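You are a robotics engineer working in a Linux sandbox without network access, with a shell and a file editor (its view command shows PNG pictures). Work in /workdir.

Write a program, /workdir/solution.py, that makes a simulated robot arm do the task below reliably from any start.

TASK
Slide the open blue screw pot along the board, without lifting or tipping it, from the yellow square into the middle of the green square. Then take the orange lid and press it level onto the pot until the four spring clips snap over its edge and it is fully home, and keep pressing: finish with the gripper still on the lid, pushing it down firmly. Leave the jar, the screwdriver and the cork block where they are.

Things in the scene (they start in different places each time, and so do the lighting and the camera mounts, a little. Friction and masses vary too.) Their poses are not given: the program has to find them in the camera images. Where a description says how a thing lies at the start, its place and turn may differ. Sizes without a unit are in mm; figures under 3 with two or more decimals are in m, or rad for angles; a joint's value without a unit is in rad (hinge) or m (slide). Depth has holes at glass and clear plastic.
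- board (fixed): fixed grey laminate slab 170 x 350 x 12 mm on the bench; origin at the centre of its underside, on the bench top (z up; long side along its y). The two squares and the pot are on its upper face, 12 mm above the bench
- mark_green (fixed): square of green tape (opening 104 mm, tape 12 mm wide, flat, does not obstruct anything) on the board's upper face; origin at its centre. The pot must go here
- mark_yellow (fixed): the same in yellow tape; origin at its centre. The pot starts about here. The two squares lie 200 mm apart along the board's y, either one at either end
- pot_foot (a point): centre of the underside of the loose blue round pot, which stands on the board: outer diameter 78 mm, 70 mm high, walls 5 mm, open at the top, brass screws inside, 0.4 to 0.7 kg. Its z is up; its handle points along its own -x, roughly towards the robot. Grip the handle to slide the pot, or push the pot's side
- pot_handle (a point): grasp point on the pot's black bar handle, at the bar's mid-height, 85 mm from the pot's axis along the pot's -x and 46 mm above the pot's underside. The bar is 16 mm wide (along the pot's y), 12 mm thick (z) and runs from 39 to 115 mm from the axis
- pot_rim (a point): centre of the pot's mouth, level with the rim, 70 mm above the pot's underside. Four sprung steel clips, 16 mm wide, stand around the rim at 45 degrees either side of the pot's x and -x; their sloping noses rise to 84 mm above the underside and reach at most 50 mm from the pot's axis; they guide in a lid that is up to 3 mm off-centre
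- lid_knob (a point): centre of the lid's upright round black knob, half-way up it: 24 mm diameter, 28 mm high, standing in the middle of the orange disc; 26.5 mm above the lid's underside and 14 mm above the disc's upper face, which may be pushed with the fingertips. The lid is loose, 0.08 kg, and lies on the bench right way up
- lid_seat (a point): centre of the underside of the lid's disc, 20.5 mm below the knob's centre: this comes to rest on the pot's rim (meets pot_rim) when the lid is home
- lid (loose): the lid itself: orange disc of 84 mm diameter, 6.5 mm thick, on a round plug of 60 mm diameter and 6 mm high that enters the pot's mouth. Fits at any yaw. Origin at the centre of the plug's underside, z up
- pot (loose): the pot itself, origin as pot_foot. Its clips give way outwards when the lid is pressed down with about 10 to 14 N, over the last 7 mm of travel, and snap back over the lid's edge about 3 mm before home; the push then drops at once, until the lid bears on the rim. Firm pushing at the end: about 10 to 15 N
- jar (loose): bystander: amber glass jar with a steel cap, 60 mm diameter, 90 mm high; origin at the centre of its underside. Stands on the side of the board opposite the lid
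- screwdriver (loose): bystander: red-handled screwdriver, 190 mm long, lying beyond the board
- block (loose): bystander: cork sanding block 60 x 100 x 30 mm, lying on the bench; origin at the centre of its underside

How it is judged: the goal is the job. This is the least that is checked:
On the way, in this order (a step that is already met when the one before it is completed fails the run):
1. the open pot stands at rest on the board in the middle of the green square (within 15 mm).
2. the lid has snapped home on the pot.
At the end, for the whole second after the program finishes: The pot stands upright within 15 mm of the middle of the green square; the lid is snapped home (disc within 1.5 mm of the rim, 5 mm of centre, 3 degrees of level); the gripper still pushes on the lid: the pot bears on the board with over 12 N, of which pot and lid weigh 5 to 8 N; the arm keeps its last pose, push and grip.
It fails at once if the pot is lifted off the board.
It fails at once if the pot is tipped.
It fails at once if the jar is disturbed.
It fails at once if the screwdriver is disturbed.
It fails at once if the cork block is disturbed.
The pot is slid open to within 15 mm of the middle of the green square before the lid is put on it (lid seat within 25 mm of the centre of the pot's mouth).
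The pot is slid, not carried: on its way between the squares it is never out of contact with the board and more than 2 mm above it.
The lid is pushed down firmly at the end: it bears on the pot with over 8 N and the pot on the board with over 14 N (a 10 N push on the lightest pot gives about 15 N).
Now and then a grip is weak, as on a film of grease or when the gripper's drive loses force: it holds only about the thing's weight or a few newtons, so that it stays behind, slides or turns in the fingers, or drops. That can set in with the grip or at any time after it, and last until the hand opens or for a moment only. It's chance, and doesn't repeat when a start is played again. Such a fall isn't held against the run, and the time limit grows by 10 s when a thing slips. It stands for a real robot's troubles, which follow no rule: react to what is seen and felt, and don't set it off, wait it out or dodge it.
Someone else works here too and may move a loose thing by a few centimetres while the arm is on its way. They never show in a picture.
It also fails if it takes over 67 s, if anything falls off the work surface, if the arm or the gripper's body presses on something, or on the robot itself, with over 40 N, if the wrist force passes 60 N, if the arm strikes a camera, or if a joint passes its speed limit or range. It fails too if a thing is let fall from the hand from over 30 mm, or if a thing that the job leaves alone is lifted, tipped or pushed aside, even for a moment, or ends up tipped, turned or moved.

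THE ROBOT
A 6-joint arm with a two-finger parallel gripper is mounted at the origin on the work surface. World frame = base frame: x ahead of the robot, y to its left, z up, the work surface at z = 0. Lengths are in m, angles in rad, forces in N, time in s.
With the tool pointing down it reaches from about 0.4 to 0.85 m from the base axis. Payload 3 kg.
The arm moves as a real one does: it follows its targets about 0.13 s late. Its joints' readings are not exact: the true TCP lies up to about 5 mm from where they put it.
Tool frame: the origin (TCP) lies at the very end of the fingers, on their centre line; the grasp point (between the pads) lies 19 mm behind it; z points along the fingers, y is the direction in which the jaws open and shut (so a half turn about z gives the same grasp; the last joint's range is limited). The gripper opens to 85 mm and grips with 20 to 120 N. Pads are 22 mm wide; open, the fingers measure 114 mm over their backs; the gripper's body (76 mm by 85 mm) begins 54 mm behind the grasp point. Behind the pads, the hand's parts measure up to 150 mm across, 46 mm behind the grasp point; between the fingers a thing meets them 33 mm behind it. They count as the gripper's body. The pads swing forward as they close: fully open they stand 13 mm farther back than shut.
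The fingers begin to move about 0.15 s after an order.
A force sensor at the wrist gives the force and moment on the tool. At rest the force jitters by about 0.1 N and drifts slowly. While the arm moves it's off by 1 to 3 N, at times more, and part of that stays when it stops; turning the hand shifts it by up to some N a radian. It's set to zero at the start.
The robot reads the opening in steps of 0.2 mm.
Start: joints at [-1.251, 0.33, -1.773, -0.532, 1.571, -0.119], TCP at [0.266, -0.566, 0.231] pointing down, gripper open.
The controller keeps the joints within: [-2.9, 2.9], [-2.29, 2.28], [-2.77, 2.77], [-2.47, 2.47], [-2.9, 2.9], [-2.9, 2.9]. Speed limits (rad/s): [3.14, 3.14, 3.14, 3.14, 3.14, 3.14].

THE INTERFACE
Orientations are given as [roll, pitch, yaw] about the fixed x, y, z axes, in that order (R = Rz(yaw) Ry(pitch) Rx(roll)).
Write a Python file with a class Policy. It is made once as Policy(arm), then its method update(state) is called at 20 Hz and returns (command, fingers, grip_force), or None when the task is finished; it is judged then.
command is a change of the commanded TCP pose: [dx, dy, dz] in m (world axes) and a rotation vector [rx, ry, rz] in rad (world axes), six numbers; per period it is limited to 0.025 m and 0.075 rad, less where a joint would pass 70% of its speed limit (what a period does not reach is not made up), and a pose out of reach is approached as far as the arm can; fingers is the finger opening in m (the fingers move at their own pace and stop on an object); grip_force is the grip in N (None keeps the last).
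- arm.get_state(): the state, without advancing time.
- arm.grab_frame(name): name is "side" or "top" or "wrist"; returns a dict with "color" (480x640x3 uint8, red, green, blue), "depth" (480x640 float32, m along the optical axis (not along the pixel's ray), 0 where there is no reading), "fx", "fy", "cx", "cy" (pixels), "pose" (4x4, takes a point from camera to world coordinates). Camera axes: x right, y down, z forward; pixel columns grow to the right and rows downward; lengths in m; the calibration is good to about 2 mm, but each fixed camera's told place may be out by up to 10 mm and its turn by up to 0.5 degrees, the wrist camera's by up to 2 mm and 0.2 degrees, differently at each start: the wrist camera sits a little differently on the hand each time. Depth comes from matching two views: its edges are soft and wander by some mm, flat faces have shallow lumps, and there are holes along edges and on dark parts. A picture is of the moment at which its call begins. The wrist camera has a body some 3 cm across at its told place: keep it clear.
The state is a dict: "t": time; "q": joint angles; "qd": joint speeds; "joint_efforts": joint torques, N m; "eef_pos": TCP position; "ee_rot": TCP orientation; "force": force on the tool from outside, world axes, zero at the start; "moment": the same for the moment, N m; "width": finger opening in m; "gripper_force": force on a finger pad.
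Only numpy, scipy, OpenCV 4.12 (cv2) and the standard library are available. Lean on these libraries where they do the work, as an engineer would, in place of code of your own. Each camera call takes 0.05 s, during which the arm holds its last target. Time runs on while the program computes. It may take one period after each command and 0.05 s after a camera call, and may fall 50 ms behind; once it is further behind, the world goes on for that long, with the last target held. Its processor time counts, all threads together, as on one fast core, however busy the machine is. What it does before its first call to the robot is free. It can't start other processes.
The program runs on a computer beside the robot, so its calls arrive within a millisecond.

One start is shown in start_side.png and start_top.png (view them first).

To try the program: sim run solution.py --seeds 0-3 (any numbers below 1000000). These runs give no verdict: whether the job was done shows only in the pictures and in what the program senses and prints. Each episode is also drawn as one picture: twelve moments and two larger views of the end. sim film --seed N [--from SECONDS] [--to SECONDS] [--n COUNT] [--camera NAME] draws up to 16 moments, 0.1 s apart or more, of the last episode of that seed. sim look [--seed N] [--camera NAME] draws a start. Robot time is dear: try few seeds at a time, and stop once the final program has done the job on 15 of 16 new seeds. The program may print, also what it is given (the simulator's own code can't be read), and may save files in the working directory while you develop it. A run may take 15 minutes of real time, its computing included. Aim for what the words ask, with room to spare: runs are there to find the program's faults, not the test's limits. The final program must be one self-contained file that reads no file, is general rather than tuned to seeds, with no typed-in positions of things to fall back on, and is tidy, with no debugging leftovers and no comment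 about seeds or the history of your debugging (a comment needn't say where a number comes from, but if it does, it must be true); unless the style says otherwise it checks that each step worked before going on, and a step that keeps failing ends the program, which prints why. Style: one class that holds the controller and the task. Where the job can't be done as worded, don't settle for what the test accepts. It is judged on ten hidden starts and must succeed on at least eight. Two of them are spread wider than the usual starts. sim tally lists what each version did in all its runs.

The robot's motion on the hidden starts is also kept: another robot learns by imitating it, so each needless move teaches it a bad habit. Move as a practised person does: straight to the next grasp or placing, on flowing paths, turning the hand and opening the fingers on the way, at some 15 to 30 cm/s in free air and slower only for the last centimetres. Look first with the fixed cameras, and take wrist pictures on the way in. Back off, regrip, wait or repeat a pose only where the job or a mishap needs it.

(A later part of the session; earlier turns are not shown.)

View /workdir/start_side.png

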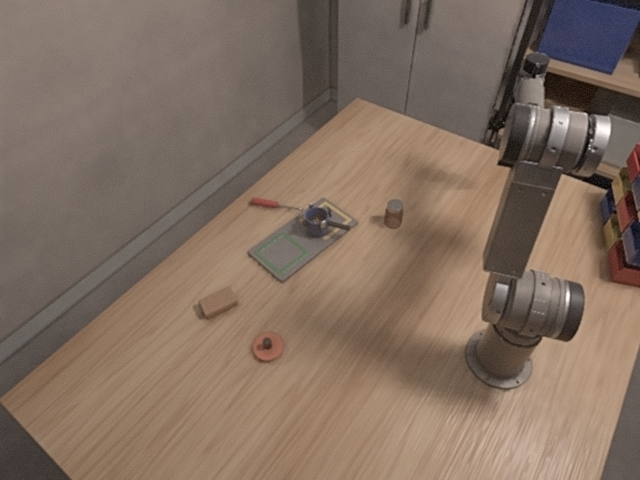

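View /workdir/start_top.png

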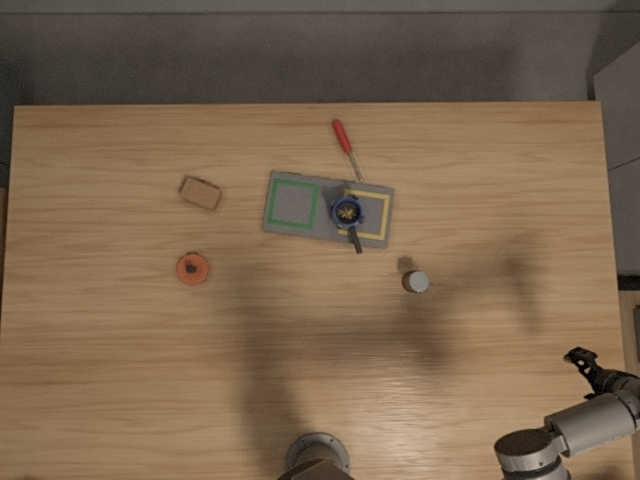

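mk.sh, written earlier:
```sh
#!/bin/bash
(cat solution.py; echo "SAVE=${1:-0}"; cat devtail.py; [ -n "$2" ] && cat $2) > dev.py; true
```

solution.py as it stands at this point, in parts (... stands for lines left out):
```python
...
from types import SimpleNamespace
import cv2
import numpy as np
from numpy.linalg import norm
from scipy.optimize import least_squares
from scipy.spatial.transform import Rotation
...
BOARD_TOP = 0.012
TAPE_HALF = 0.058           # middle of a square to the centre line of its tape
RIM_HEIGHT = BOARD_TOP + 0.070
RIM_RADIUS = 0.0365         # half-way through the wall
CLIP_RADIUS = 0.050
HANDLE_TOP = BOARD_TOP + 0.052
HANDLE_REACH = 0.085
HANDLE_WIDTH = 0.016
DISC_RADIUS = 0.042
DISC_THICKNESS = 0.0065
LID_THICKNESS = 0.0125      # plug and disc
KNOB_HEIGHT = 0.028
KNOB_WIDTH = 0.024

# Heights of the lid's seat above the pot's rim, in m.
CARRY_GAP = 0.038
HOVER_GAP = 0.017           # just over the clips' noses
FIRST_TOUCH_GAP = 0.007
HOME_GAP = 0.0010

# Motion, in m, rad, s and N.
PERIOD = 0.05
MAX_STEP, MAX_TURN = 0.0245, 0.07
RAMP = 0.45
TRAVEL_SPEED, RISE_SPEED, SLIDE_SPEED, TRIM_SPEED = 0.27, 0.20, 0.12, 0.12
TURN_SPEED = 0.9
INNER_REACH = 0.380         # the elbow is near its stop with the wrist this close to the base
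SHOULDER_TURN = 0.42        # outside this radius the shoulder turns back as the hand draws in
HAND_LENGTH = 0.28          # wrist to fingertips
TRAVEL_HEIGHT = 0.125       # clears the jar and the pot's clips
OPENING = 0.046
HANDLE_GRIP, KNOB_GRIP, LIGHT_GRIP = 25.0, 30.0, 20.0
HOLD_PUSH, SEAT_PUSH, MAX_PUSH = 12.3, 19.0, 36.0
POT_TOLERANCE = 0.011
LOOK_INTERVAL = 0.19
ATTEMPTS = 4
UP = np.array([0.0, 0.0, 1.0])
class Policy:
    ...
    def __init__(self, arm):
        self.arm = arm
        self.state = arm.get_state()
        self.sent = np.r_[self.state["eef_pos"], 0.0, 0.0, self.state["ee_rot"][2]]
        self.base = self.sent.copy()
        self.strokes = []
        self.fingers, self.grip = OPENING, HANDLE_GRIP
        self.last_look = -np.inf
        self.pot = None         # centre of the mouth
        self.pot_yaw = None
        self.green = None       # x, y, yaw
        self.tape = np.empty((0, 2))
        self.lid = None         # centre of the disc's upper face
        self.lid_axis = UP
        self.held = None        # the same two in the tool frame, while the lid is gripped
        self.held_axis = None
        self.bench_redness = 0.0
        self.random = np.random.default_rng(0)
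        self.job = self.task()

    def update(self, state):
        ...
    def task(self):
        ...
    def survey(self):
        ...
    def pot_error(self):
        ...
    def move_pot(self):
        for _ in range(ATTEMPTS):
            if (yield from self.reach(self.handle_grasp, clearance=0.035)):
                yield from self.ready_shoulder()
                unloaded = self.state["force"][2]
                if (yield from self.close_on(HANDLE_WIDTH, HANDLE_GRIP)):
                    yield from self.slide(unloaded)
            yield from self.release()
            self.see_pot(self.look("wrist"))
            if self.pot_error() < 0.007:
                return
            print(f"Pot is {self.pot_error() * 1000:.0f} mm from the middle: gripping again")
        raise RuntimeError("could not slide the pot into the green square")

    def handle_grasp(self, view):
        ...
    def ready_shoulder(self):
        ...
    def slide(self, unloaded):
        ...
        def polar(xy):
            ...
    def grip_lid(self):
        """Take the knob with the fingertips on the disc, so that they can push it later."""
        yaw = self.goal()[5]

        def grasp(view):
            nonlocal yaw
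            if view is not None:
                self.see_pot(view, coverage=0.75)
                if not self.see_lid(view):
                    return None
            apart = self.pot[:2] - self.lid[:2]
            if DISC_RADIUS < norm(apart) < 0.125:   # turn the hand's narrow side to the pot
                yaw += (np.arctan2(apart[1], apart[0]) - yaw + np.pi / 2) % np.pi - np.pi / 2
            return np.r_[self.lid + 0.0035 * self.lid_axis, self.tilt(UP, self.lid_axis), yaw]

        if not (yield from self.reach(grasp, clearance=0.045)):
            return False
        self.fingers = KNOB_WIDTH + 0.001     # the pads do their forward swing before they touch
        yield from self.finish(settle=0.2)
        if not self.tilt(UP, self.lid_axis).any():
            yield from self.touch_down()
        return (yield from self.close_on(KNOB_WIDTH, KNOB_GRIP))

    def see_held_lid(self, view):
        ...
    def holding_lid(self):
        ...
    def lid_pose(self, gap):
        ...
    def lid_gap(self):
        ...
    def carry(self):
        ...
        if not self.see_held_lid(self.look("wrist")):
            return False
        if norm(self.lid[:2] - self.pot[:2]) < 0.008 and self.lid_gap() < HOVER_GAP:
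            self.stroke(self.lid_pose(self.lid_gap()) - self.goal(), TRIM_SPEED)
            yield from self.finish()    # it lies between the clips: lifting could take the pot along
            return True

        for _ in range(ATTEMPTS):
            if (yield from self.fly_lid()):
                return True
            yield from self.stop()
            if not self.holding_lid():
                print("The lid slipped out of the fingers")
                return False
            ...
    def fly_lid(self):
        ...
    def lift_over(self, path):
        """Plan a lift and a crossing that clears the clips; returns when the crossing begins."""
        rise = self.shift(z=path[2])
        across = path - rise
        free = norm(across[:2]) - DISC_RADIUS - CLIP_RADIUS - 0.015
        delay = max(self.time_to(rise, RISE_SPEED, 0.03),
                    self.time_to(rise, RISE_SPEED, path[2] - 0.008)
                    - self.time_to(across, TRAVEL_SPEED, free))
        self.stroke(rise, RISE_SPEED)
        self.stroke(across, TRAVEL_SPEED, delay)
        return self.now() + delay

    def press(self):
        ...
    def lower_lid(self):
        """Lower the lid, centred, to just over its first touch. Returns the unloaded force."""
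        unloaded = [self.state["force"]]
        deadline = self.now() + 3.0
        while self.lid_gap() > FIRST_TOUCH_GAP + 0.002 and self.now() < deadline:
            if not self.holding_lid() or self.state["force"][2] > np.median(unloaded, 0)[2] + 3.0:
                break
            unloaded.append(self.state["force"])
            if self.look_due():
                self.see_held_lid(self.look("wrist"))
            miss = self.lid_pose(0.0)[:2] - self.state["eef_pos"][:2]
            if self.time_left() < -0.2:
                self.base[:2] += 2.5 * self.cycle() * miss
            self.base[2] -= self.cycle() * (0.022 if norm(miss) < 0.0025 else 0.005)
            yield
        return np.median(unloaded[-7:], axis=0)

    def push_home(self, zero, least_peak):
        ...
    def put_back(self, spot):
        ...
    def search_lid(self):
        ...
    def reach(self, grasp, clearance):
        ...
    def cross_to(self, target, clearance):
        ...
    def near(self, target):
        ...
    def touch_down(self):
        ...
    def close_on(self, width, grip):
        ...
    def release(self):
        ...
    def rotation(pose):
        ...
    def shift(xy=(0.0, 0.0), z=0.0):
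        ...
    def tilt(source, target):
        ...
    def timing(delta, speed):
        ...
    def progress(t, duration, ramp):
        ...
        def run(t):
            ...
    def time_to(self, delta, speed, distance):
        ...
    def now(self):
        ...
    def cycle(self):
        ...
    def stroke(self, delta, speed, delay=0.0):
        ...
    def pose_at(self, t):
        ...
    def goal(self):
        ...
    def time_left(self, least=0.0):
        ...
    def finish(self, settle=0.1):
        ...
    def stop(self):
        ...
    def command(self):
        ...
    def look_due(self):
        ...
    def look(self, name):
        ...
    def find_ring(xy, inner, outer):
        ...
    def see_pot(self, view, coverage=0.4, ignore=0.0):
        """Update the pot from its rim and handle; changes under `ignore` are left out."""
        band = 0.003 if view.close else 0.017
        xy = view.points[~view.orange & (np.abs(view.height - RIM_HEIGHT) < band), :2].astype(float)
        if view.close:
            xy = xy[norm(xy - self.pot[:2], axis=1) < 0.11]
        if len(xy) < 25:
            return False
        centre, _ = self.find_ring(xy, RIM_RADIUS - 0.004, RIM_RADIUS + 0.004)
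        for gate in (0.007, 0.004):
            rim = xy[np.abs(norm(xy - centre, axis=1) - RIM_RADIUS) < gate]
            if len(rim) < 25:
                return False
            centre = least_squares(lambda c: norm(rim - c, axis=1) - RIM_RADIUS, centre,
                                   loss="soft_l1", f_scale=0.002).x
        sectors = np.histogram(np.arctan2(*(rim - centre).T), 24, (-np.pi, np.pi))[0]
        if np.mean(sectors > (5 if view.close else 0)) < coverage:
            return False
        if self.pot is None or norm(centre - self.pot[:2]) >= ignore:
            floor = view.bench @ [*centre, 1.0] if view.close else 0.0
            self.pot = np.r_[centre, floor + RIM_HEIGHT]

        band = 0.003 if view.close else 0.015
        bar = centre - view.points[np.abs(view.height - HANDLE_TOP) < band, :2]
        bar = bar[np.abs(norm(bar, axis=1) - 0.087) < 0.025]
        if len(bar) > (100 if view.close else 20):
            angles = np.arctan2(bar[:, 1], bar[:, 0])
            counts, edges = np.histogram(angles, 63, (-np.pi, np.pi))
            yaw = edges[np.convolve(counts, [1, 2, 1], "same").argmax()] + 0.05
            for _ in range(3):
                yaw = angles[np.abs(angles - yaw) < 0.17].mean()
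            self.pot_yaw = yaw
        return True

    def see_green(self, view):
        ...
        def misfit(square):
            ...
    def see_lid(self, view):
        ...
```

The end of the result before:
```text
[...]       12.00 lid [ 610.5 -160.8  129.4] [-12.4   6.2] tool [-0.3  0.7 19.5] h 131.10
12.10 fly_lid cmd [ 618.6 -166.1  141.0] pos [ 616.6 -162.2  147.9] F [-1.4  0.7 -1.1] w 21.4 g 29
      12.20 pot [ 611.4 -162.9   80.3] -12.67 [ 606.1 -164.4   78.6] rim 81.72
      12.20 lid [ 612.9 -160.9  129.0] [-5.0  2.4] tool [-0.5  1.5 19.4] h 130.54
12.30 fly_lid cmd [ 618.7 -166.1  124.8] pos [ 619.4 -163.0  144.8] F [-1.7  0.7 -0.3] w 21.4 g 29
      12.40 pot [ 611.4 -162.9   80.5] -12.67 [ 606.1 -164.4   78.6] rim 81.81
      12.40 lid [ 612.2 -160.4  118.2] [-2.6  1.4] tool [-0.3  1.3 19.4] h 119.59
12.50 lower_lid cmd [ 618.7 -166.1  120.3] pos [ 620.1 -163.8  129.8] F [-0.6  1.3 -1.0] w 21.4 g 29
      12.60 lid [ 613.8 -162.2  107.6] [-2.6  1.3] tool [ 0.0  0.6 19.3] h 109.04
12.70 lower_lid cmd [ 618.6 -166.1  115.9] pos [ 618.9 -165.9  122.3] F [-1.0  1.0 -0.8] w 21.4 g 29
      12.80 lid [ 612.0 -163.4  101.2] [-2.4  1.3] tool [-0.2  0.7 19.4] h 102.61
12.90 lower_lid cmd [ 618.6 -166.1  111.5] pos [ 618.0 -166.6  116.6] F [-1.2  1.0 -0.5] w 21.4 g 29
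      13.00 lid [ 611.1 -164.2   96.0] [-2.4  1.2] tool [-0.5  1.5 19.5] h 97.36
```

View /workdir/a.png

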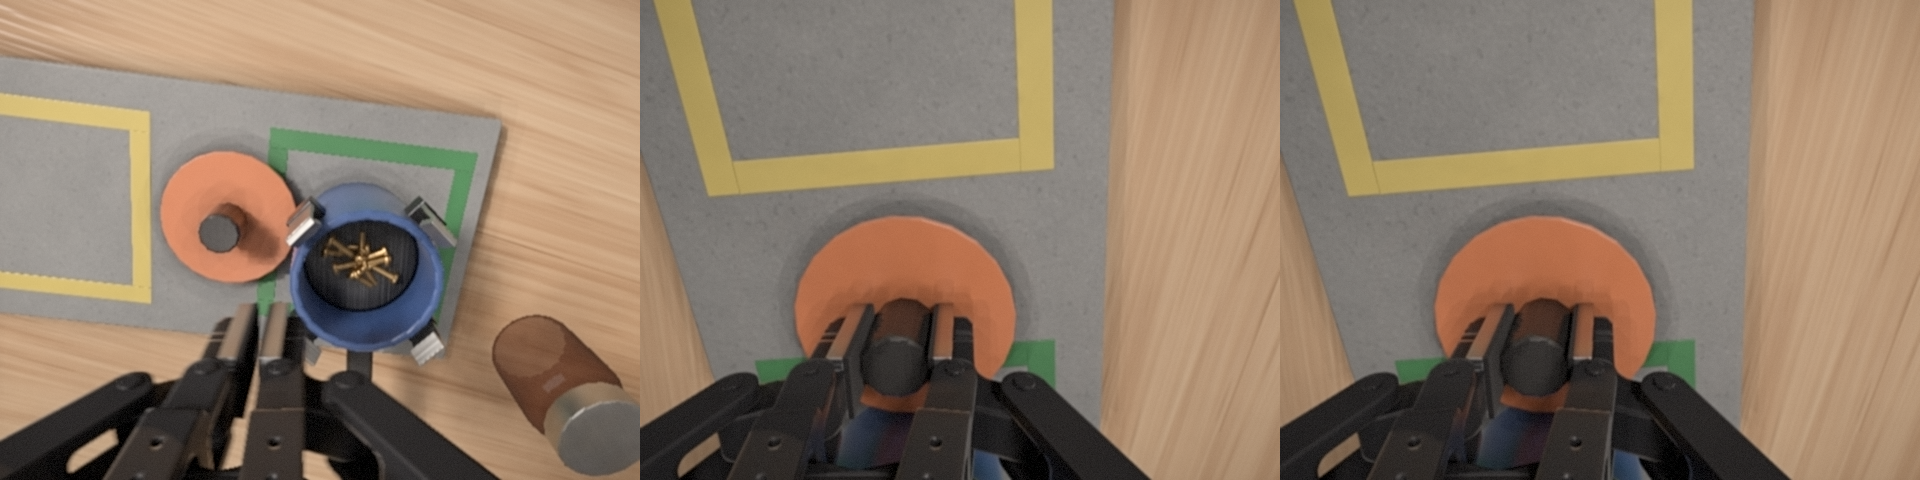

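```bash
cd /workdir; python3 - <<'E'
s=open('solution.py').read()
def rep(a,b):
    global s
    assert s.count(a)==1,a
    s=s.replace(a,b)
rep('''        xy = view.points[~view.orange & (np.abs(view.height - RIM_HEIGHT) < band), :2].astype(float)
        if view.close:
            xy = xy[norm(xy - self.pot[:2], axis=1) < 0.11]
''','''        level = view.points[~view.orange & (np.abs(view.height - RIM_HEIGHT) < band)]
        if view.close:
            local = (level - view.tcp) @ view.rot
            hand = (local[:, 2] < 0.003) & np.all(np.abs(local[:, :2]) < [0.042, 0.08], axis=1)
            level = level[~hand & (norm(level[:, :2] - self.pot[:2], axis=1) < 0.11)]
        xy = level[:, :2].astype(float)
''')
rep('''        for _ in range(ATTEMPTS):
            if (yield from self.fly_lid()):''','''        apart = self.lid[:2] - self.pot[:2]
        if self.lid_gap() < -0.02 and norm(apart) < PASSING_DISTANCE:
            out = apart * (PASSING_DISTANCE / norm(apart) - 1.0)    # from under the clips
            self.stroke(self.shift(xy=out, z=0.015), TRIM_SPEED)
            yield from self.finish(settle=-0.2)
        for _ in range(ATTEMPTS):
            if (yield from self.fly_lid()):''')
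rep("norm(across[:2]) - DISC_RADIUS - CLIP_RADIUS - 0.015","norm(across[:2]) - PASSING_DISTANCE")
rep("KNOB_WIDTH = 0.024\n","KNOB_WIDTH = 0.024\nLID_WEIGHT = 0.8            # N\nPASSING_DISTANCE = DISC_RADIUS + CLIP_RADIUS + 0.015    # lid's axis to pot's axis\n")
rep('''        yield from self.finish(settle=0.2)
''','''        self.unloaded = self.state["force"] - LID_WEIGHT * UP
        yield from self.finish(settle=0.2)
''')
rep("        if not self.tilt(UP, self.lid_axis).any():\n","        if self.lid[2] < HANDLE_TOP and not self.tilt(UP, self.lid_axis).any():\n")
rep('''        unloaded = [self.state["force"]]
''','''        unloaded = [self.unloaded] * 3
''')
rep("        self.held_axis = None\n","        self.held_axis = None\n        self.unloaded = None    # wrist force with the lid hanging free\n")
rep("np.median(unloaded, 0)[2] + 3.0","np.median(unloaded, 0)[2] + 4.0")
open('solution.py','w').write(s)
E
rm -f data/run*; for p in "44 .16" "43 .07" "45 .2"; do set -- $p; ./mk.sh 0 t3.py; echo DIST=$2 >> dev.py; sim run dev.py --seeds $1 | grep -v -e printed: | sed 's/peaks (.*limit)//'; done; cat solution.py
```

```text
seed 44: ran (24.15 s)
  : {'wrist_N': 21.03, 'joint_speed': 0.34}
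    The lid slipped out of the fingers
    The lid is home, under a push of 13.0 N
    tag 1095 reach@0.0 finish@2.9 close_on@3.0 slide@3.5 release@5.4 reach@5.6 finish@9.1 touch_down@9.6 close_on@10.2 fly_lid@10.6 stop@13.1 fly_lid@13.2 stop@13.3 release@13.6 reach@13.8 finish@16.1 touch_down@16.4 close_on@17.1 finish@17.4 fly_lid@17.9 lower_lid@19.6 push_home@20.3 @21.8 cpu max 0.062
    slide dz -0.8 0.0 Fz 1.7 11.0 rim 81.6 81.9 poterr 3.2 lid-green 3.9 endF [12.2 12.4 12.2 12.3] lat [-4.8 -0.7]
seed 44 drawn, picture: /workdir/pics/film_85_44.png
1 run
seed 43: ran (21.15 s)
  : {'wrist_N': 18.44, 'joint_speed': 0.27}
    The lid slipped out of the fingers
    The lid is home, under a push of 14.3 N
    tag 3951 reach@0.0 finish@3.5 close_on@3.7 slide@4.2 release@7.0 reach@7.2 finish@10.1 touch_down@10.3 close_on@10.8 fly_lid@11.2 stop@13.6 release@13.8 reach@13.9 finish@14.9 close_on@15.2 fly_lid@15.6 lower_lid@16.5 push_home@17.1 @18.8 cpu max 0.074
    slide dz -0.8 0.0 Fz 1.1 8.8 rim 81.9 82.2 poterr 2.5 lid-green 3.0 endF [8.3 8.7 8.5 8.5] lat [-4.4  0.9]
seed 43 drawn, picture: /workdir/pics/film_86_43.png
1 run
seed 45: ran (18.9 s)
  : {'wrist_N': 16.16, 'joint_speed': 0.27}
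    The lid slipped out of the fingers
    The lid is home, under a push of 13.7 N
    tag 2189 reach@0.0 finish@2.8 close_on@3.3 slide@3.8 release@5.7 reach@5.9 finish@8.2 touch_down@8.6 close_on@8.8 fly_lid@9.2 stop@10.4 release@10.7 reach@10.8 finish@12.1 touch_down@12.3 close_on@12.7 fly_lid@12.9 lower_lid@14.7 push_home@15.2 @16.5 cpu max 0.062
    slide dz -1.6 0.0 Fz -1.6 12.8 rim 82.1 82.7 poterr 1.9 lid-green 1.5 endF [12.8 12.9 12.9 12.7] lat [-5.6  1.2]
seed 45 drawn, picture: /workdir/pics/film_87_45.png
1 run
"""Slide the pot into the green square by its handle, then press the lid home on it."""
from types import SimpleNamespace

import cv2
import numpy as np
from numpy.linalg import norm
from scipy.optimize import least_squares
from scipy.spatial.transform import Rotation

# Sizes of the things, in m. Heights are above the bench.
BOARD_TOP = 0.012
TAPE_HALF = 0.058           # middle of a square to the centre line of its tape
RIM_HEIGHT = BOARD_TOP + 0.070
RIM_RADIUS = 0.0365         # half-way through the wall
CLIP_RADIUS = 0.050
HANDLE_TOP = BOARD_TOP + 0.052
HANDLE_REACH = 0.085
HANDLE_WIDTH = 0.016
DISC_RADIUS = 0.042
DISC_THICKNESS = 0.0065
LID_THICKNESS = 0.0125      # plug and disc
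KNOB_HEIGHT = 0.028
KNOB_WIDTH = 0.024
LID_WEIGHT = 0.8            # N
PASSING_DISTANCE = DISC_RADIUS + CLIP_RADIUS + 0.015    # lid's axis to pot's axis

# Heights of the lid's seat above the pot's rim, in m.
CARRY_GAP = 0.038
HOVER_GAP = 0.017           # just over the clips' noses
FIRST_TOUCH_GAP = 0.007
HOME_GAP = 0.0010

# Motion, in m, rad, s and N.
PERIOD = 0.05
MAX_STEP, MAX_TURN = 0.0245, 0.07
RAMP = 0.45
TRAVEL_SPEED, RISE_SPEED, SLIDE_SPEED, TRIM_SPEED = 0.27, 0.20, 0.12, 0.12
TURN_SPEED = 0.9
INNER_REACH = 0.380         # the elbow is near its stop with the wrist this close to the base
SHOULDER_TURN = 0.42        # outside this radius the shoulder turns back as the hand draws in
HAND_LENGTH = 0.28          # wrist to fingertips
TRAVEL_HEIGHT = 0.125       # clears the jar and the pot's clips
OPENING = 0.046
HANDLE_GRIP, KNOB_GRIP, LIGHT_GRIP = 25.0, 30.0, 20.0
HOLD_PUSH, SEAT_PUSH, MAX_PUSH = 12.3, 19.0, 36.0
POT_TOLERANCE = 0.011
LOOK_INTERVAL = 0.19
ATTEMPTS = 4

UP = np.array([0.0, 0.0, 1.0])


class Policy:
    """The task is a generator that yields once per control period.

    The hand's pose is [x, y, z, tilt about x, tilt about y, yaw]. Its path is a sum of smooth
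    strokes that may overlap, so corners are rounded and corrections blend in on the way.
    """

    def __init__(self, arm):
        self.arm = arm
        self.state = arm.get_state()
        self.sent = np.r_[self.state["eef_pos"], 0.0, 0.0, self.state["ee_rot"][2]]
        self.base = self.sent.copy()
        self.strokes = []
        self.fingers, self.grip = OPENING, HANDLE_GRIP
        self.last_look = -np.inf
        self.pot = None         # centre of the mouth
        self.pot_yaw = None
        self.green = None       # x, y, yaw
        self.tape = np.empty((0, 2))
        self.lid = None         # centre of the disc's upper face
        self.lid_axis = UP
        self.held = None        # the same two in the tool frame, while the lid is gripped
        self.held_axis = None
        self.unloaded = None    # wrist force with the lid hanging free
        self.bench_redness = 0.0
        self.random = np.random.default_rng(0)
        self.job = self.task()

    def update(self, state):
        self.state = state
        try:
            next(self.job)
        except StopIteration:
            return None
        except RuntimeError as reason:
            print(f"Giving up: {reason}")
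            return None
        return self.command(), self.fingers, self.grip

    # ---------------------------------------------------------------- task

    def task(self):
        self.survey()
        for _ in range(ATTEMPTS + 1):
            if self.pot_error() > POT_TOLERANCE:
                yield from self.move_pot()
            if (yield from self.grip_lid()):
                spot = self.goal()
                if (yield from self.carry()):
                    if self.pot_error() > POT_TOLERANCE:
                        print("The pot has been moved: putting the lid back")
                    elif (yield from self.press()):
                        return
                    yield from self.put_back(spot)
            yield from self.release()
            yield from self.search_lid()
        raise RuntimeError("could not get the lid onto the pot")

    def survey(self):
        """First, rough places from the fixed cameras."""
        for name in ("top", "side"):
            view = self.look(name)
            if self.pot_yaw is None:
                self.see_pot(view, coverage=0.7)
            if self.green is None:
                self.see_green(view)
            if self.lid is None:
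                self.see_lid(view)
            missing = [thing for thing, found in (("pot", self.pot_yaw), ("lid", self.lid),
                                                  ("green square", self.green)) if found is None]
            if not missing:
                return
        raise RuntimeError("cannot see the " + ", ".join(missing))

    def pot_error(self):
        return norm(self.pot[:2] - self.green[:2])

    def move_pot(self):
        for _ in range(ATTEMPTS):
            if (yield from self.reach(self.handle_grasp, clearance=0.035)):
                yield from self.ready_shoulder()
                unloaded = self.state["force"][2]
                if (yield from self.close_on(HANDLE_WIDTH, HANDLE_GRIP)):
                    yield from self.slide(unloaded)
            yield from self.release()
            self.see_pot(self.look("wrist"))
            if self.pot_error() < 0.007:
                return
            print(f"Pot is {self.pot_error() * 1000:.0f} mm from the middle: gripping again")
        raise RuntimeError("could not slide the pot into the green square")

    def handle_grasp(self, view):
        """The grasp on the handle. Near the base the hand leans out to keep the slide in reach."""
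        if view is not None:
            self.see_green(view)
            if not self.see_pot(view):
                return None
        along = np.array([np.cos(self.pot_yaw), np.sin(self.pot_yaw)])
        start, end = self.pot[:2] - HANDLE_REACH * along, self.green[:2] - HANDLE_REACH * along
        lean = np.clip((INNER_REACH + 0.02 - min(norm(start), norm(end))) / HAND_LENGTH, 0.0, 0.22)
        height = self.pot[2] - RIM_HEIGHT + HANDLE_TOP - 0.025
        return np.r_[start, height, -lean * along[1], lean * along[0], self.pot_yaw]

    def ready_shoulder(self):
        """End the descent with the shoulder turning the way that the slide will need.

        It sticks when it reverses, and with the handle gripped that would rock the pot.
        """
        start = self.goal()[:2]
        end = start + self.green[:2] - self.pot[:2]
        if norm(start) - max(norm(end), SHOULDER_TURN) > 0.003:
            self.stroke(self.shift(z=0.009), TRIM_SPEED, self.time_left(least=0.004))
        yield from self.finish()

    def slide(self, unloaded):
        """Steer the pot, as the wrist camera sees it, to the middle; stop if it slips.

        The path is even in radius and bearing, so that no joint reverses and sticks on the way.
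        The hand sinks at once if the vertical force, against `unloaded`, says it is lifting.
        """
        def polar(xy):
            return np.array([norm(xy), np.arctan2(xy[1], xy[0])])

        self.see_pot(self.look("wrist"))
        self.base, self.strokes = self.goal(), []
        held = first = self.pot[:2] - self.state["eef_pos"][:2]
        origin, height = self.base[:2].copy(), self.base[2]
        end = self.green[:2] - held
        duration, ramp = self.timing(self.shift(xy=end - origin), SLIDE_SPEED)
        start, sink = self.now(), 0.0
        while self.now() < start + duration + 1.5:
            if self.look_due():
                view = self.look("wrist")
                self.see_green(view)
                if self.see_pot(view):
                    held = self.pot[:2] - view.tcp[:2]
                if norm(held - first) > 0.012:
                    print("The handle slips in the fingers")
                    return
            dt = self.cycle()
            aim = self.green[:2] - held
            if self.now() > start + duration + 0.1:
                short = aim - self.state["eef_pos"][:2]
                if norm(short) < 0.003:
                    return
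                end = end + 2.5 * dt * short
            elif norm(aim - end) > 0.002:
                end = end + 4.0 * dt * (aim - end)
            share = self.progress(self.now() + PERIOD - start, duration, ramp)
            radius, bearing = (1 - share) * polar(origin) + share * polar(end)

            pull = unloaded - self.state["force"][2]
            sink = np.clip(sink + dt * (0.002 if pull > 0.0 else 0.0005) * pull, 0.0, 0.004)
            self.base[:3] = radius * np.cos(bearing), radius * np.sin(bearing), height - sink
            yield

    def grip_lid(self):
        """Take the knob with the fingertips on the disc, so that they can push it later."""
        yaw = self.goal()[5]

        def grasp(view):
            nonlocal yaw
            if view is not None:
                self.see_pot(view, coverage=0.75)
                if not self.see_lid(view):
                    return None
            apart = self.pot[:2] - self.lid[:2]
            if DISC_RADIUS < norm(apart) < 0.125:   # turn the hand's narrow side to the pot
                yaw += (np.arctan2(apart[1], apart[0]) - yaw + np.pi / 2) % np.pi - np.pi / 2
            return np.r_[self.lid + 0.0035 * self.lid_axis, self.tilt(UP, self.lid_axis), yaw]

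        if not (yield from self.reach(grasp, clearance=0.045)):
            return False
        self.fingers = KNOB_WIDTH + 0.001     # the pads do their forward swing before they touch
        self.unloaded = self.state["force"] - LID_WEIGHT * UP
        yield from self.finish(settle=0.2)
        if self.lid[2] < HANDLE_TOP and not self.tilt(UP, self.lid_axis).any():
            yield from self.touch_down()
        return (yield from self.close_on(KNOB_WIDTH, KNOB_GRIP))

    def see_held_lid(self, view):
        """Update the lid's centre and axis in the tool frame; False if it is not seen there."""
        if not self.see_lid(view):
            return False
        offset = view.rot.T @ (self.lid - view.tcp)
        if norm(offset[:2]) > 0.016 or offset[2] > KNOB_HEIGHT:
            return False
        self.held, self.held_axis = offset, view.rot.T @ self.lid_axis
        if norm(self.lid[:2] - self.pot[:2]) < 0.05:
            self.pot[2] = view.bench @ [*self.pot[:2], 1.0] + RIM_HEIGHT
        return True

    def holding_lid(self):
        return self.state["width"] > KNOB_WIDTH - 0.004

    def lid_pose(self, gap):
        """The hand's pose that holds the lid level over the pot, its seat `gap` above the rim."""
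        pose = np.r_[np.zeros(5), self.goal()[5]]
        pose[3:5] = self.tilt(self.rotation(pose).apply(self.held_axis), UP)
        pose[:3] = self.pot + (gap + DISC_THICKNESS) * UP - self.rotation(pose).apply(self.held)
        return pose

    def lid_gap(self):
        """Height of the held lid's seat above the rim."""
        lid = self.state["eef_pos"] + Rotation.from_euler("xyz", self.state["ee_rot"]).apply(self.held)
        return lid[2] - DISC_THICKNESS - self.pot[2]

    def carry(self):
        """Bring the lid to just above the clips. False if it is lost on the way."""
        if not self.see_held_lid(self.look("wrist")):
            return False
        if norm(self.lid[:2] - self.pot[:2]) < 0.008 and self.lid_gap() < HOVER_GAP:
            self.stroke(self.lid_pose(self.lid_gap()) - self.goal(), TRIM_SPEED)
            yield from self.finish()    # it lies between the clips: lifting could take the pot along
            return True

        apart = self.lid[:2] - self.pot[:2]
        if self.lid_gap() < -0.02 and norm(apart) < PASSING_DISTANCE:
            out = apart * (PASSING_DISTANCE / norm(apart) - 1.0)    # from under the clips
            self.stroke(self.shift(xy=out, z=0.015), TRIM_SPEED)
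            yield from self.finish(settle=-0.2)
        for _ in range(ATTEMPTS):
            if (yield from self.fly_lid()):
                return True
            yield from self.stop()
            if not self.holding_lid():
                print("The lid slipped out of the fingers")
                return False
            self.see_held_lid(self.look("wrist"))
            if self.pot_error() > POT_TOLERANCE:
                return True
        raise RuntimeError("the lid cannot be carried to the pot")

    def fly_lid(self):
        """Follow the path to the pot. False as soon as the grip, the way or the pot is amiss."""
        gap = CARRY_GAP
        departure = self.lift_over(self.lid_pose(gap) - self.goal())
        free = None
        while gap == CARRY_GAP or self.time_left() > 0.0:
            if self.now() > departure:
                free = self.state["force"] if free is None else free
                if self.state["gripper_force"] < 1.0 or norm(self.state["force"] - free) > 10.0:
                    return False
            if not self.holding_lid():
                return False
            if self.look_due():
                view = self.look("wrist")
                self.see_pot(view, coverage=0.35, ignore=0.004)
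                if self.pot_error() > POT_TOLERANCE:
                    return False
                miss = self.see_held_lid(view) * (self.lid_pose(gap) - self.goal())
                if self.now() > departure and (norm(miss[:3]) > 0.0015 or norm(miss[3:]) > 0.02):
< truncated lines 329-466 >
...escent, RISE_SPEED, -descent[2] - clearance)
                    if seen and self.time_left(least=0.004) <= lead + 0.1:
                        self.stroke(descent, RISE_SPEED)
                        descending = True
                    elif self.time_left() < -0.5:
                        return False
                yield
            else:
                return True
        return False

    def cross_to(self, target, clearance):
        """Plan the way to above a target; returns when its sideways part begins."""
        across = target - self.goal()
        far = norm(across[:2]) > 0.05
        top = max(target[2] + clearance, TRAVEL_HEIGHT if far else 0.0)
        rise = self.shift(z=max(top - self.goal()[2], 0.0))
        across[2] = min(top - self.goal()[2], 0.0) if far else 0.0
        delay = self.time_to(rise, RISE_SPEED, rise[2] - (0.04 if far else 0.015))
        self.stroke(rise, RISE_SPEED)
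        self.stroke(across, TRAVEL_SPEED, delay)
        return self.now() + delay

    def near(self, target):
        """Whether the wrist camera can see the target or the pot."""
        tcp = self.state["eef_pos"]
        return norm(tcp[:2] - target[:2]) < 0.25 or norm(tcp[:2] - self.pot[:2]) < 0.11

    def touch_down(self):
        """Creep down until the hand feels a touch."""
        zero = self.state["force"][2]
        lowest = self.base[2] - 0.010
        while self.state["force"][2] - zero < 2.0 and self.base[2] > lowest:
            self.base[2] -= 0.009 * PERIOD
            yield
        self.base[2] += self.state["eef_pos"][2] + 0.001 - self.goal()[2]

    def close_on(self, width, grip):
        """Close the fingers; True if they come to rest on a thing of this width."""
        self.fingers, self.grip = 0.0, grip
        start, last = self.state["t"], np.inf
        while self.state["t"] < start + 1.5:
            now = self.state["width"]
            if self.state["t"] > start + 0.25 and abs(now - last) < 0.0005:
                break
            last = now
            yield
        return abs(self.state["width"] - width) < 0.005

    def release(self):
        self.fingers = OPENING
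        start, shut = self.state["t"], self.state["width"]
        while self.state["width"] < min(shut + 0.003, OPENING - 0.002) and self.state["t"] < start + 1:
            yield
        if norm(self.state["eef_pos"] - self.sent[:3]) > 0.012 and norm(self.state["qd"]) < 0.03:
            self.sent[:3] = self.state["eef_pos"]   # the controller did not reach what was sent
            self.base, self.strokes = self.sent.copy(), []

    # ---------------------------------------------------------------- motion

    @staticmethod
    def rotation(pose):
        return (Rotation.from_rotvec([pose[3], pose[4], 0.0])
                * Rotation.from_euler("xyz", [np.pi, 0.0, pose[5]]))

    @staticmethod
    def shift(xy=(0.0, 0.0), z=0.0):
        return np.r_[xy, z, 0.0, 0.0, 0.0]

    @staticmethod
    def tilt(source, target):
        """The tilt that takes one upward axis to another; none if they differ by only noise."""
        axis = np.cross(source, target)[:2]
        return axis * np.arcsin(norm(axis)) / norm(axis) if norm(axis) > 0.035 else np.zeros(2)

    @staticmethod
    def timing(delta, speed):
        """Duration of a stroke, and of each of its two speed ramps."""
        cruise = max(norm(delta[:3]) / speed, norm(delta[3:]) / TURN_SPEED)
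        ramp = np.clip(np.sqrt(cruise * RAMP), 0.15, RAMP)
        return max(cruise, ramp) + ramp, ramp

    @staticmethod
    def progress(t, duration, ramp):
        """Share of a stroke done after t: half-cosine speed ramps around a steady speed."""
        def run(t):
            u = np.clip(t, 0.0, ramp)
            return (u - ramp / np.pi * np.sin(np.pi * u / ramp)) / 2 + np.maximum(t - ramp, 0.0)
        return (run(t) - run(t - duration + ramp)) / (duration - ramp)

    def time_to(self, delta, speed, distance):
        """Time that a stroke takes to cover a distance."""
        duration, ramp = self.timing(delta, speed)
        times = np.linspace(0.0, duration, 40)
        covered = norm(delta[:3]) * self.progress(times, duration, ramp)
        return np.interp(distance, covered, times) if distance > 0.0 else 0.0

    def now(self):
        return max(self.state["t"], self.last_look + PERIOD)

    def cycle(self):
        """Length of this control cycle, which a picture doubles."""
        return self.now() + PERIOD - self.state["t"]

    def stroke(self, delta, speed, delay=0.0):
        self.strokes.append((delta, self.now() + delay, *self.timing(delta, speed)))

    def pose_at(self, t):
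        return self.base + sum(delta * self.progress(t - start, duration, ramp)
                               for delta, start, duration, ramp in self.strokes if t > start)

    def goal(self):
        return self.base + sum(delta for delta, *_ in self.strokes)

    def time_left(self, least=0.0):
        """Time until the strokes of at least this size are over; negative afterwards."""
        return max((start + duration for delta, start, duration, _ in self.strokes
                    if norm(delta) >= least), default=-np.inf) - self.now()

    def finish(self, settle=0.1):
        while self.time_left() > -settle:
            yield

    def stop(self):
        """Drop the rest of the path and brake: smoothly, but at once if going down."""
        step = self.pose_at(self.now() + PERIOD) - self.pose_at(self.now())
        self.base, self.strokes = self.sent.copy(), []
        step[2] = max(step[2], 0.0)
        self.base[2] = max(self.base[2], self.state["eef_pos"][2])
        for share in (0.75, 0.5, 0.25, 0.0):
            self.base = self.base + share * step
            yield

    def command(self):
        now = self.now()
        over = [stroke for stroke in self.strokes if stroke[1] + stroke[2] < now - 1.0]
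        self.base = self.base + sum(delta for delta, *_ in over)
        self.strokes = [stroke for stroke in self.strokes if stroke[1] + stroke[2] >= now - 1.0]
        pose = self.pose_at(now + PERIOD)
        outward = pose[:2] / norm(pose[:2])
        wrist = (pose[:2] + HAND_LENGTH * np.array([pose[4], -pose[3]])) @ outward
        pose[:2] += max(INNER_REACH - wrist, 0.0) * outward
        step = pose - self.sent
        step /= max(1.0, norm(step[:3]) / MAX_STEP, norm(step[3:]) / MAX_TURN)
        turn = self.rotation(self.sent + step) * self.rotation(self.sent).inv()
        self.sent = self.sent + step
        return np.r_[step[:3], turn.as_rotvec()]

    # ---------------------------------------------------------------- vision

    def look_due(self):
        return self.state["t"] - self.last_look > LOOK_INTERVAL

    def look(self, name):
        """A picture as points over the bench, with their heights and log colour ratios."""
        state = self.arm.get_state()
        frame = self.arm.grab_frame(name)
        self.last_look = state["t"]
        close = name == "wrist"
        step = 2 if close else 1
        depth = frame["depth"][::step, ::step]
        rows, cols = np.indices(depth.shape, dtype=np.float32) * step
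        points = np.stack([(cols - frame["cx"]) / frame["fx"] * depth,
                           (rows - frame["cy"]) / frame["fy"] * depth, depth], axis=-1)
        points = cv2.transform(points.astype(np.float32), frame["pose"][:3])
        keep = ((depth > 0) & (np.abs(points[..., 0] - 0.6) < 0.35)
                & (np.abs(points[..., 1]) < 0.6) & (np.abs(points[..., 2] - 0.07) < 0.1))
        points = points[keep]
        colour = cv2.GaussianBlur(frame["color"], (3, 3), 0)[::step, ::step][keep]
        red, green, blue = np.log(colour.astype(np.float32) + 4.0).T

        wood = np.flatnonzero((red - blue > 0.25) & (red - green < 0.36)
                              & (np.abs(points[:, 2]) < (0.008 if close else 0.03)))[::11]
        bench = np.zeros(3)     # z = bench @ [x, y, 1]
        if len(wood) > 100:
            self.bench_redness = np.median((red - green)[wood])
            basis, z = np.c_[points[wood, :2], np.ones(len(wood))], points[wood, 2]
            bench[2] = np.median(z)
            for band in (0.004, 0.002) if close else (0.012, 0.006):
                flat = np.abs(basis @ bench - z) < band
                bench = np.linalg.lstsq(basis[flat], z[flat], rcond=None)[0]
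        return SimpleNamespace(
            close=close, points=points, bench=bench, tcp=state["eef_pos"],
            rot=Rotation.from_euler("xyz", state["ee_rot"]).as_matrix(),
            height=points[:, 2] - points[:, :2] @ bench[:2] - bench[2],
            green=green - np.maximum(red, blue) > 0.10,
            orange=(red - green > self.bench_redness + 0.14) & (green - blue > 0.10))

    @staticmethod
    def find_ring(xy, inner, outer):
        """Centre of the ring that the points fill best, and the share of it that they fill."""
        cell = 0.004
        reach = int(np.ceil(outer / cell))
        corner = xy.min(axis=0) - reach * cell
        index = np.rint((xy - corner) / cell).astype(int)
        grid = np.zeros(index.max(axis=0) + reach + 1, np.float32)
        grid[tuple(index.T)] = 1.0
        radius = cell * np.hypot(*np.mgrid[-reach:reach + 1, -reach:reach + 1])
        ring = ((radius >= inner) & (radius <= outer)).astype(np.float32)
        fill = cv2.filter2D(grid, -1, ring / ring.sum(), borderType=cv2.BORDER_CONSTANT)
        return corner + cell * np.array(np.unravel_index(fill.argmax(), fill.shape)), fill.max()

    def see_pot(self, view, coverage=0.4, ignore=0.0):
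        """Update the pot from its rim and handle; changes under `ignore` are left out."""
        band = 0.003 if view.close else 0.017
        level = view.points[~view.orange & (np.abs(view.height - RIM_HEIGHT) < band)]
        if view.close:
            local = (level - view.tcp) @ view.rot
            hand = (local[:, 2] < 0.003) & np.all(np.abs(local[:, :2]) < [0.042, 0.08], axis=1)
            level = level[~hand & (norm(level[:, :2] - self.pot[:2], axis=1) < 0.11)]
        xy = level[:, :2].astype(float)
        if len(xy) < 25:
            return False
        centre, _ = self.find_ring(xy, RIM_RADIUS - 0.004, RIM_RADIUS + 0.004)
        for gate in (0.007, 0.004):
            rim = xy[np.abs(norm(xy - centre, axis=1) - RIM_RADIUS) < gate]
            if len(rim) < 25:
                return False
            centre = least_squares(lambda c: norm(rim - c, axis=1) - RIM_RADIUS, centre,
                                   loss="soft_l1", f_scale=0.002).x
        sectors = np.histogram(np.arctan2(*(rim - centre).T), 24, (-np.pi, np.pi))[0]
        if np.mean(sectors > (5 if view.close else 0)) < coverage:
            return False
        if self.pot is None or norm(centre - self.pot[:2]) >= ignore:
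            floor = view.bench @ [*centre, 1.0] if view.close else 0.0
            self.pot = np.r_[centre, floor + RIM_HEIGHT]

        band = 0.003 if view.close else 0.015
        bar = centre - view.points[np.abs(view.height - HANDLE_TOP) < band, :2]
        bar = bar[np.abs(norm(bar, axis=1) - 0.087) < 0.025]
        if len(bar) > (100 if view.close else 20):
            angles = np.arctan2(bar[:, 1], bar[:, 0])
            counts, edges = np.histogram(angles, 63, (-np.pi, np.pi))
            yaw = edges[np.convolve(counts, [1, 2, 1], "same").argmax()] + 0.05
            for _ in range(3):
                yaw = angles[np.abs(angles - yaw) < 0.17].mean()
            self.pot_yaw = yaw
        return True

    def see_green(self, view):
        """Fit the square to its tape. Wrist pictures show parts of it, so they are pooled."""
        band = 0.004 if view.close else 0.015
        xy = view.points[view.green & (np.abs(view.height - BOARD_TOP) < band), :2]
        if len(xy) < 60:
            return
        if view.close:
            cells = np.rint(np.r_[self.tape, xy] / 0.003)
            xy = self.tape = 0.003 * cells[np.unique(cells @ [1e4, 1.0], return_index=True)[1]]
            guess = self.green
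        else:
            xy = xy[norm(xy - np.median(xy, axis=0), axis=1) < 0.15]
            centre, _, angle = cv2.minAreaRect(xy)
            guess = np.r_[centre, np.radians(angle)]

        def misfit(square):
            cos, sin = np.cos(square[2]), np.sin(square[2])
            local = (xy - square[:2]) @ [[cos, -sin], [sin, cos]]
            return np.r_[np.abs(local).max(axis=1) - TAPE_HALF, (square - guess) * [2.0, 2.0, 1.0]]

        self.green = least_squares(misfit, guess, loss="soft_l1", f_scale=0.006, max_nfev=8).x

    def see_lid(self, view):
        """Update the lid: roughly from afar, from close by with the disc's plane and outline."""
        chosen = view.orange & (view.height > 0.004)
        disc = view.points[chosen].astype(float)
        if len(disc) < 80:
            return False
        centre, fill = self.find_ring(disc[:, :2], KNOB_WIDTH / 2, DISC_RADIUS)
        if fill < 0.35:
            return False
        inside = norm(disc[:, :2] - centre, axis=1) < DISC_RADIUS + 0.012
        if not view.close:
            self.lid = np.r_[centre, max(np.median(view.height[chosen][inside]), LID_THICKNESS)]
            self.lid_axis = UP
            return True

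        # The knob, fingers and clips mirror the orange, so the plane is found by consensus.
        disc = disc[inside]
        sample = disc[::len(disc) // 500 + 1]
        a, b, c = sample[self.random.integers(len(sample), size=(3, 60))]
        normals = np.cross(b - a, c - a)
        normals /= norm(normals, axis=1, keepdims=True) + 1e-12
        votes = (np.abs(sample @ normals.T - np.sum(a * normals, axis=1)) < 0.0007).sum(axis=0)
        best = np.argmax(votes * (np.abs(normals[:, 2]) > 0.7))
        middle, axis = a[best], normals[best]
        for _ in range(2):
            face = disc[np.abs((disc - middle) @ axis) < 0.001]
            if len(face) < 80:
                return False
            middle, axis = face.mean(axis=0), np.linalg.eigh(np.cov(face.T))[1][:, 0]
        axis = axis * np.sign(axis[2])
        if axis[2] < 0.7:
            return False

        plane = Rotation.align_vectors([axis], [UP])[0].as_matrix()[:, :2]
        flat = ((face - middle) @ plane).astype(np.float32)
        outline = cv2.convexHull(flat)[:, 0].astype(float)
        centre = (centre - middle[:2]) @ plane[:2]
        for scale in (0.002, 0.0005):
            centre = least_squares(lambda c: norm(outline - c, axis=1) - DISC_RADIUS, centre,
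                                   loss="cauchy", f_scale=scale).x
        edge = (outline - centre)[np.abs(norm(outline - centre, axis=1) - DISC_RADIUS) < 0.0015]
        if np.count_nonzero(np.histogram(np.arctan2(*edge.T), 12, (-np.pi, np.pi))[0]) < 6:
            return False
        middle = middle + plane @ centre
        if np.sum(norm(view.points - (middle + KNOB_HEIGHT * axis), axis=1) < 0.010) < 15:
            return False
        self.lid, self.lid_axis = middle, axis
        return True
```

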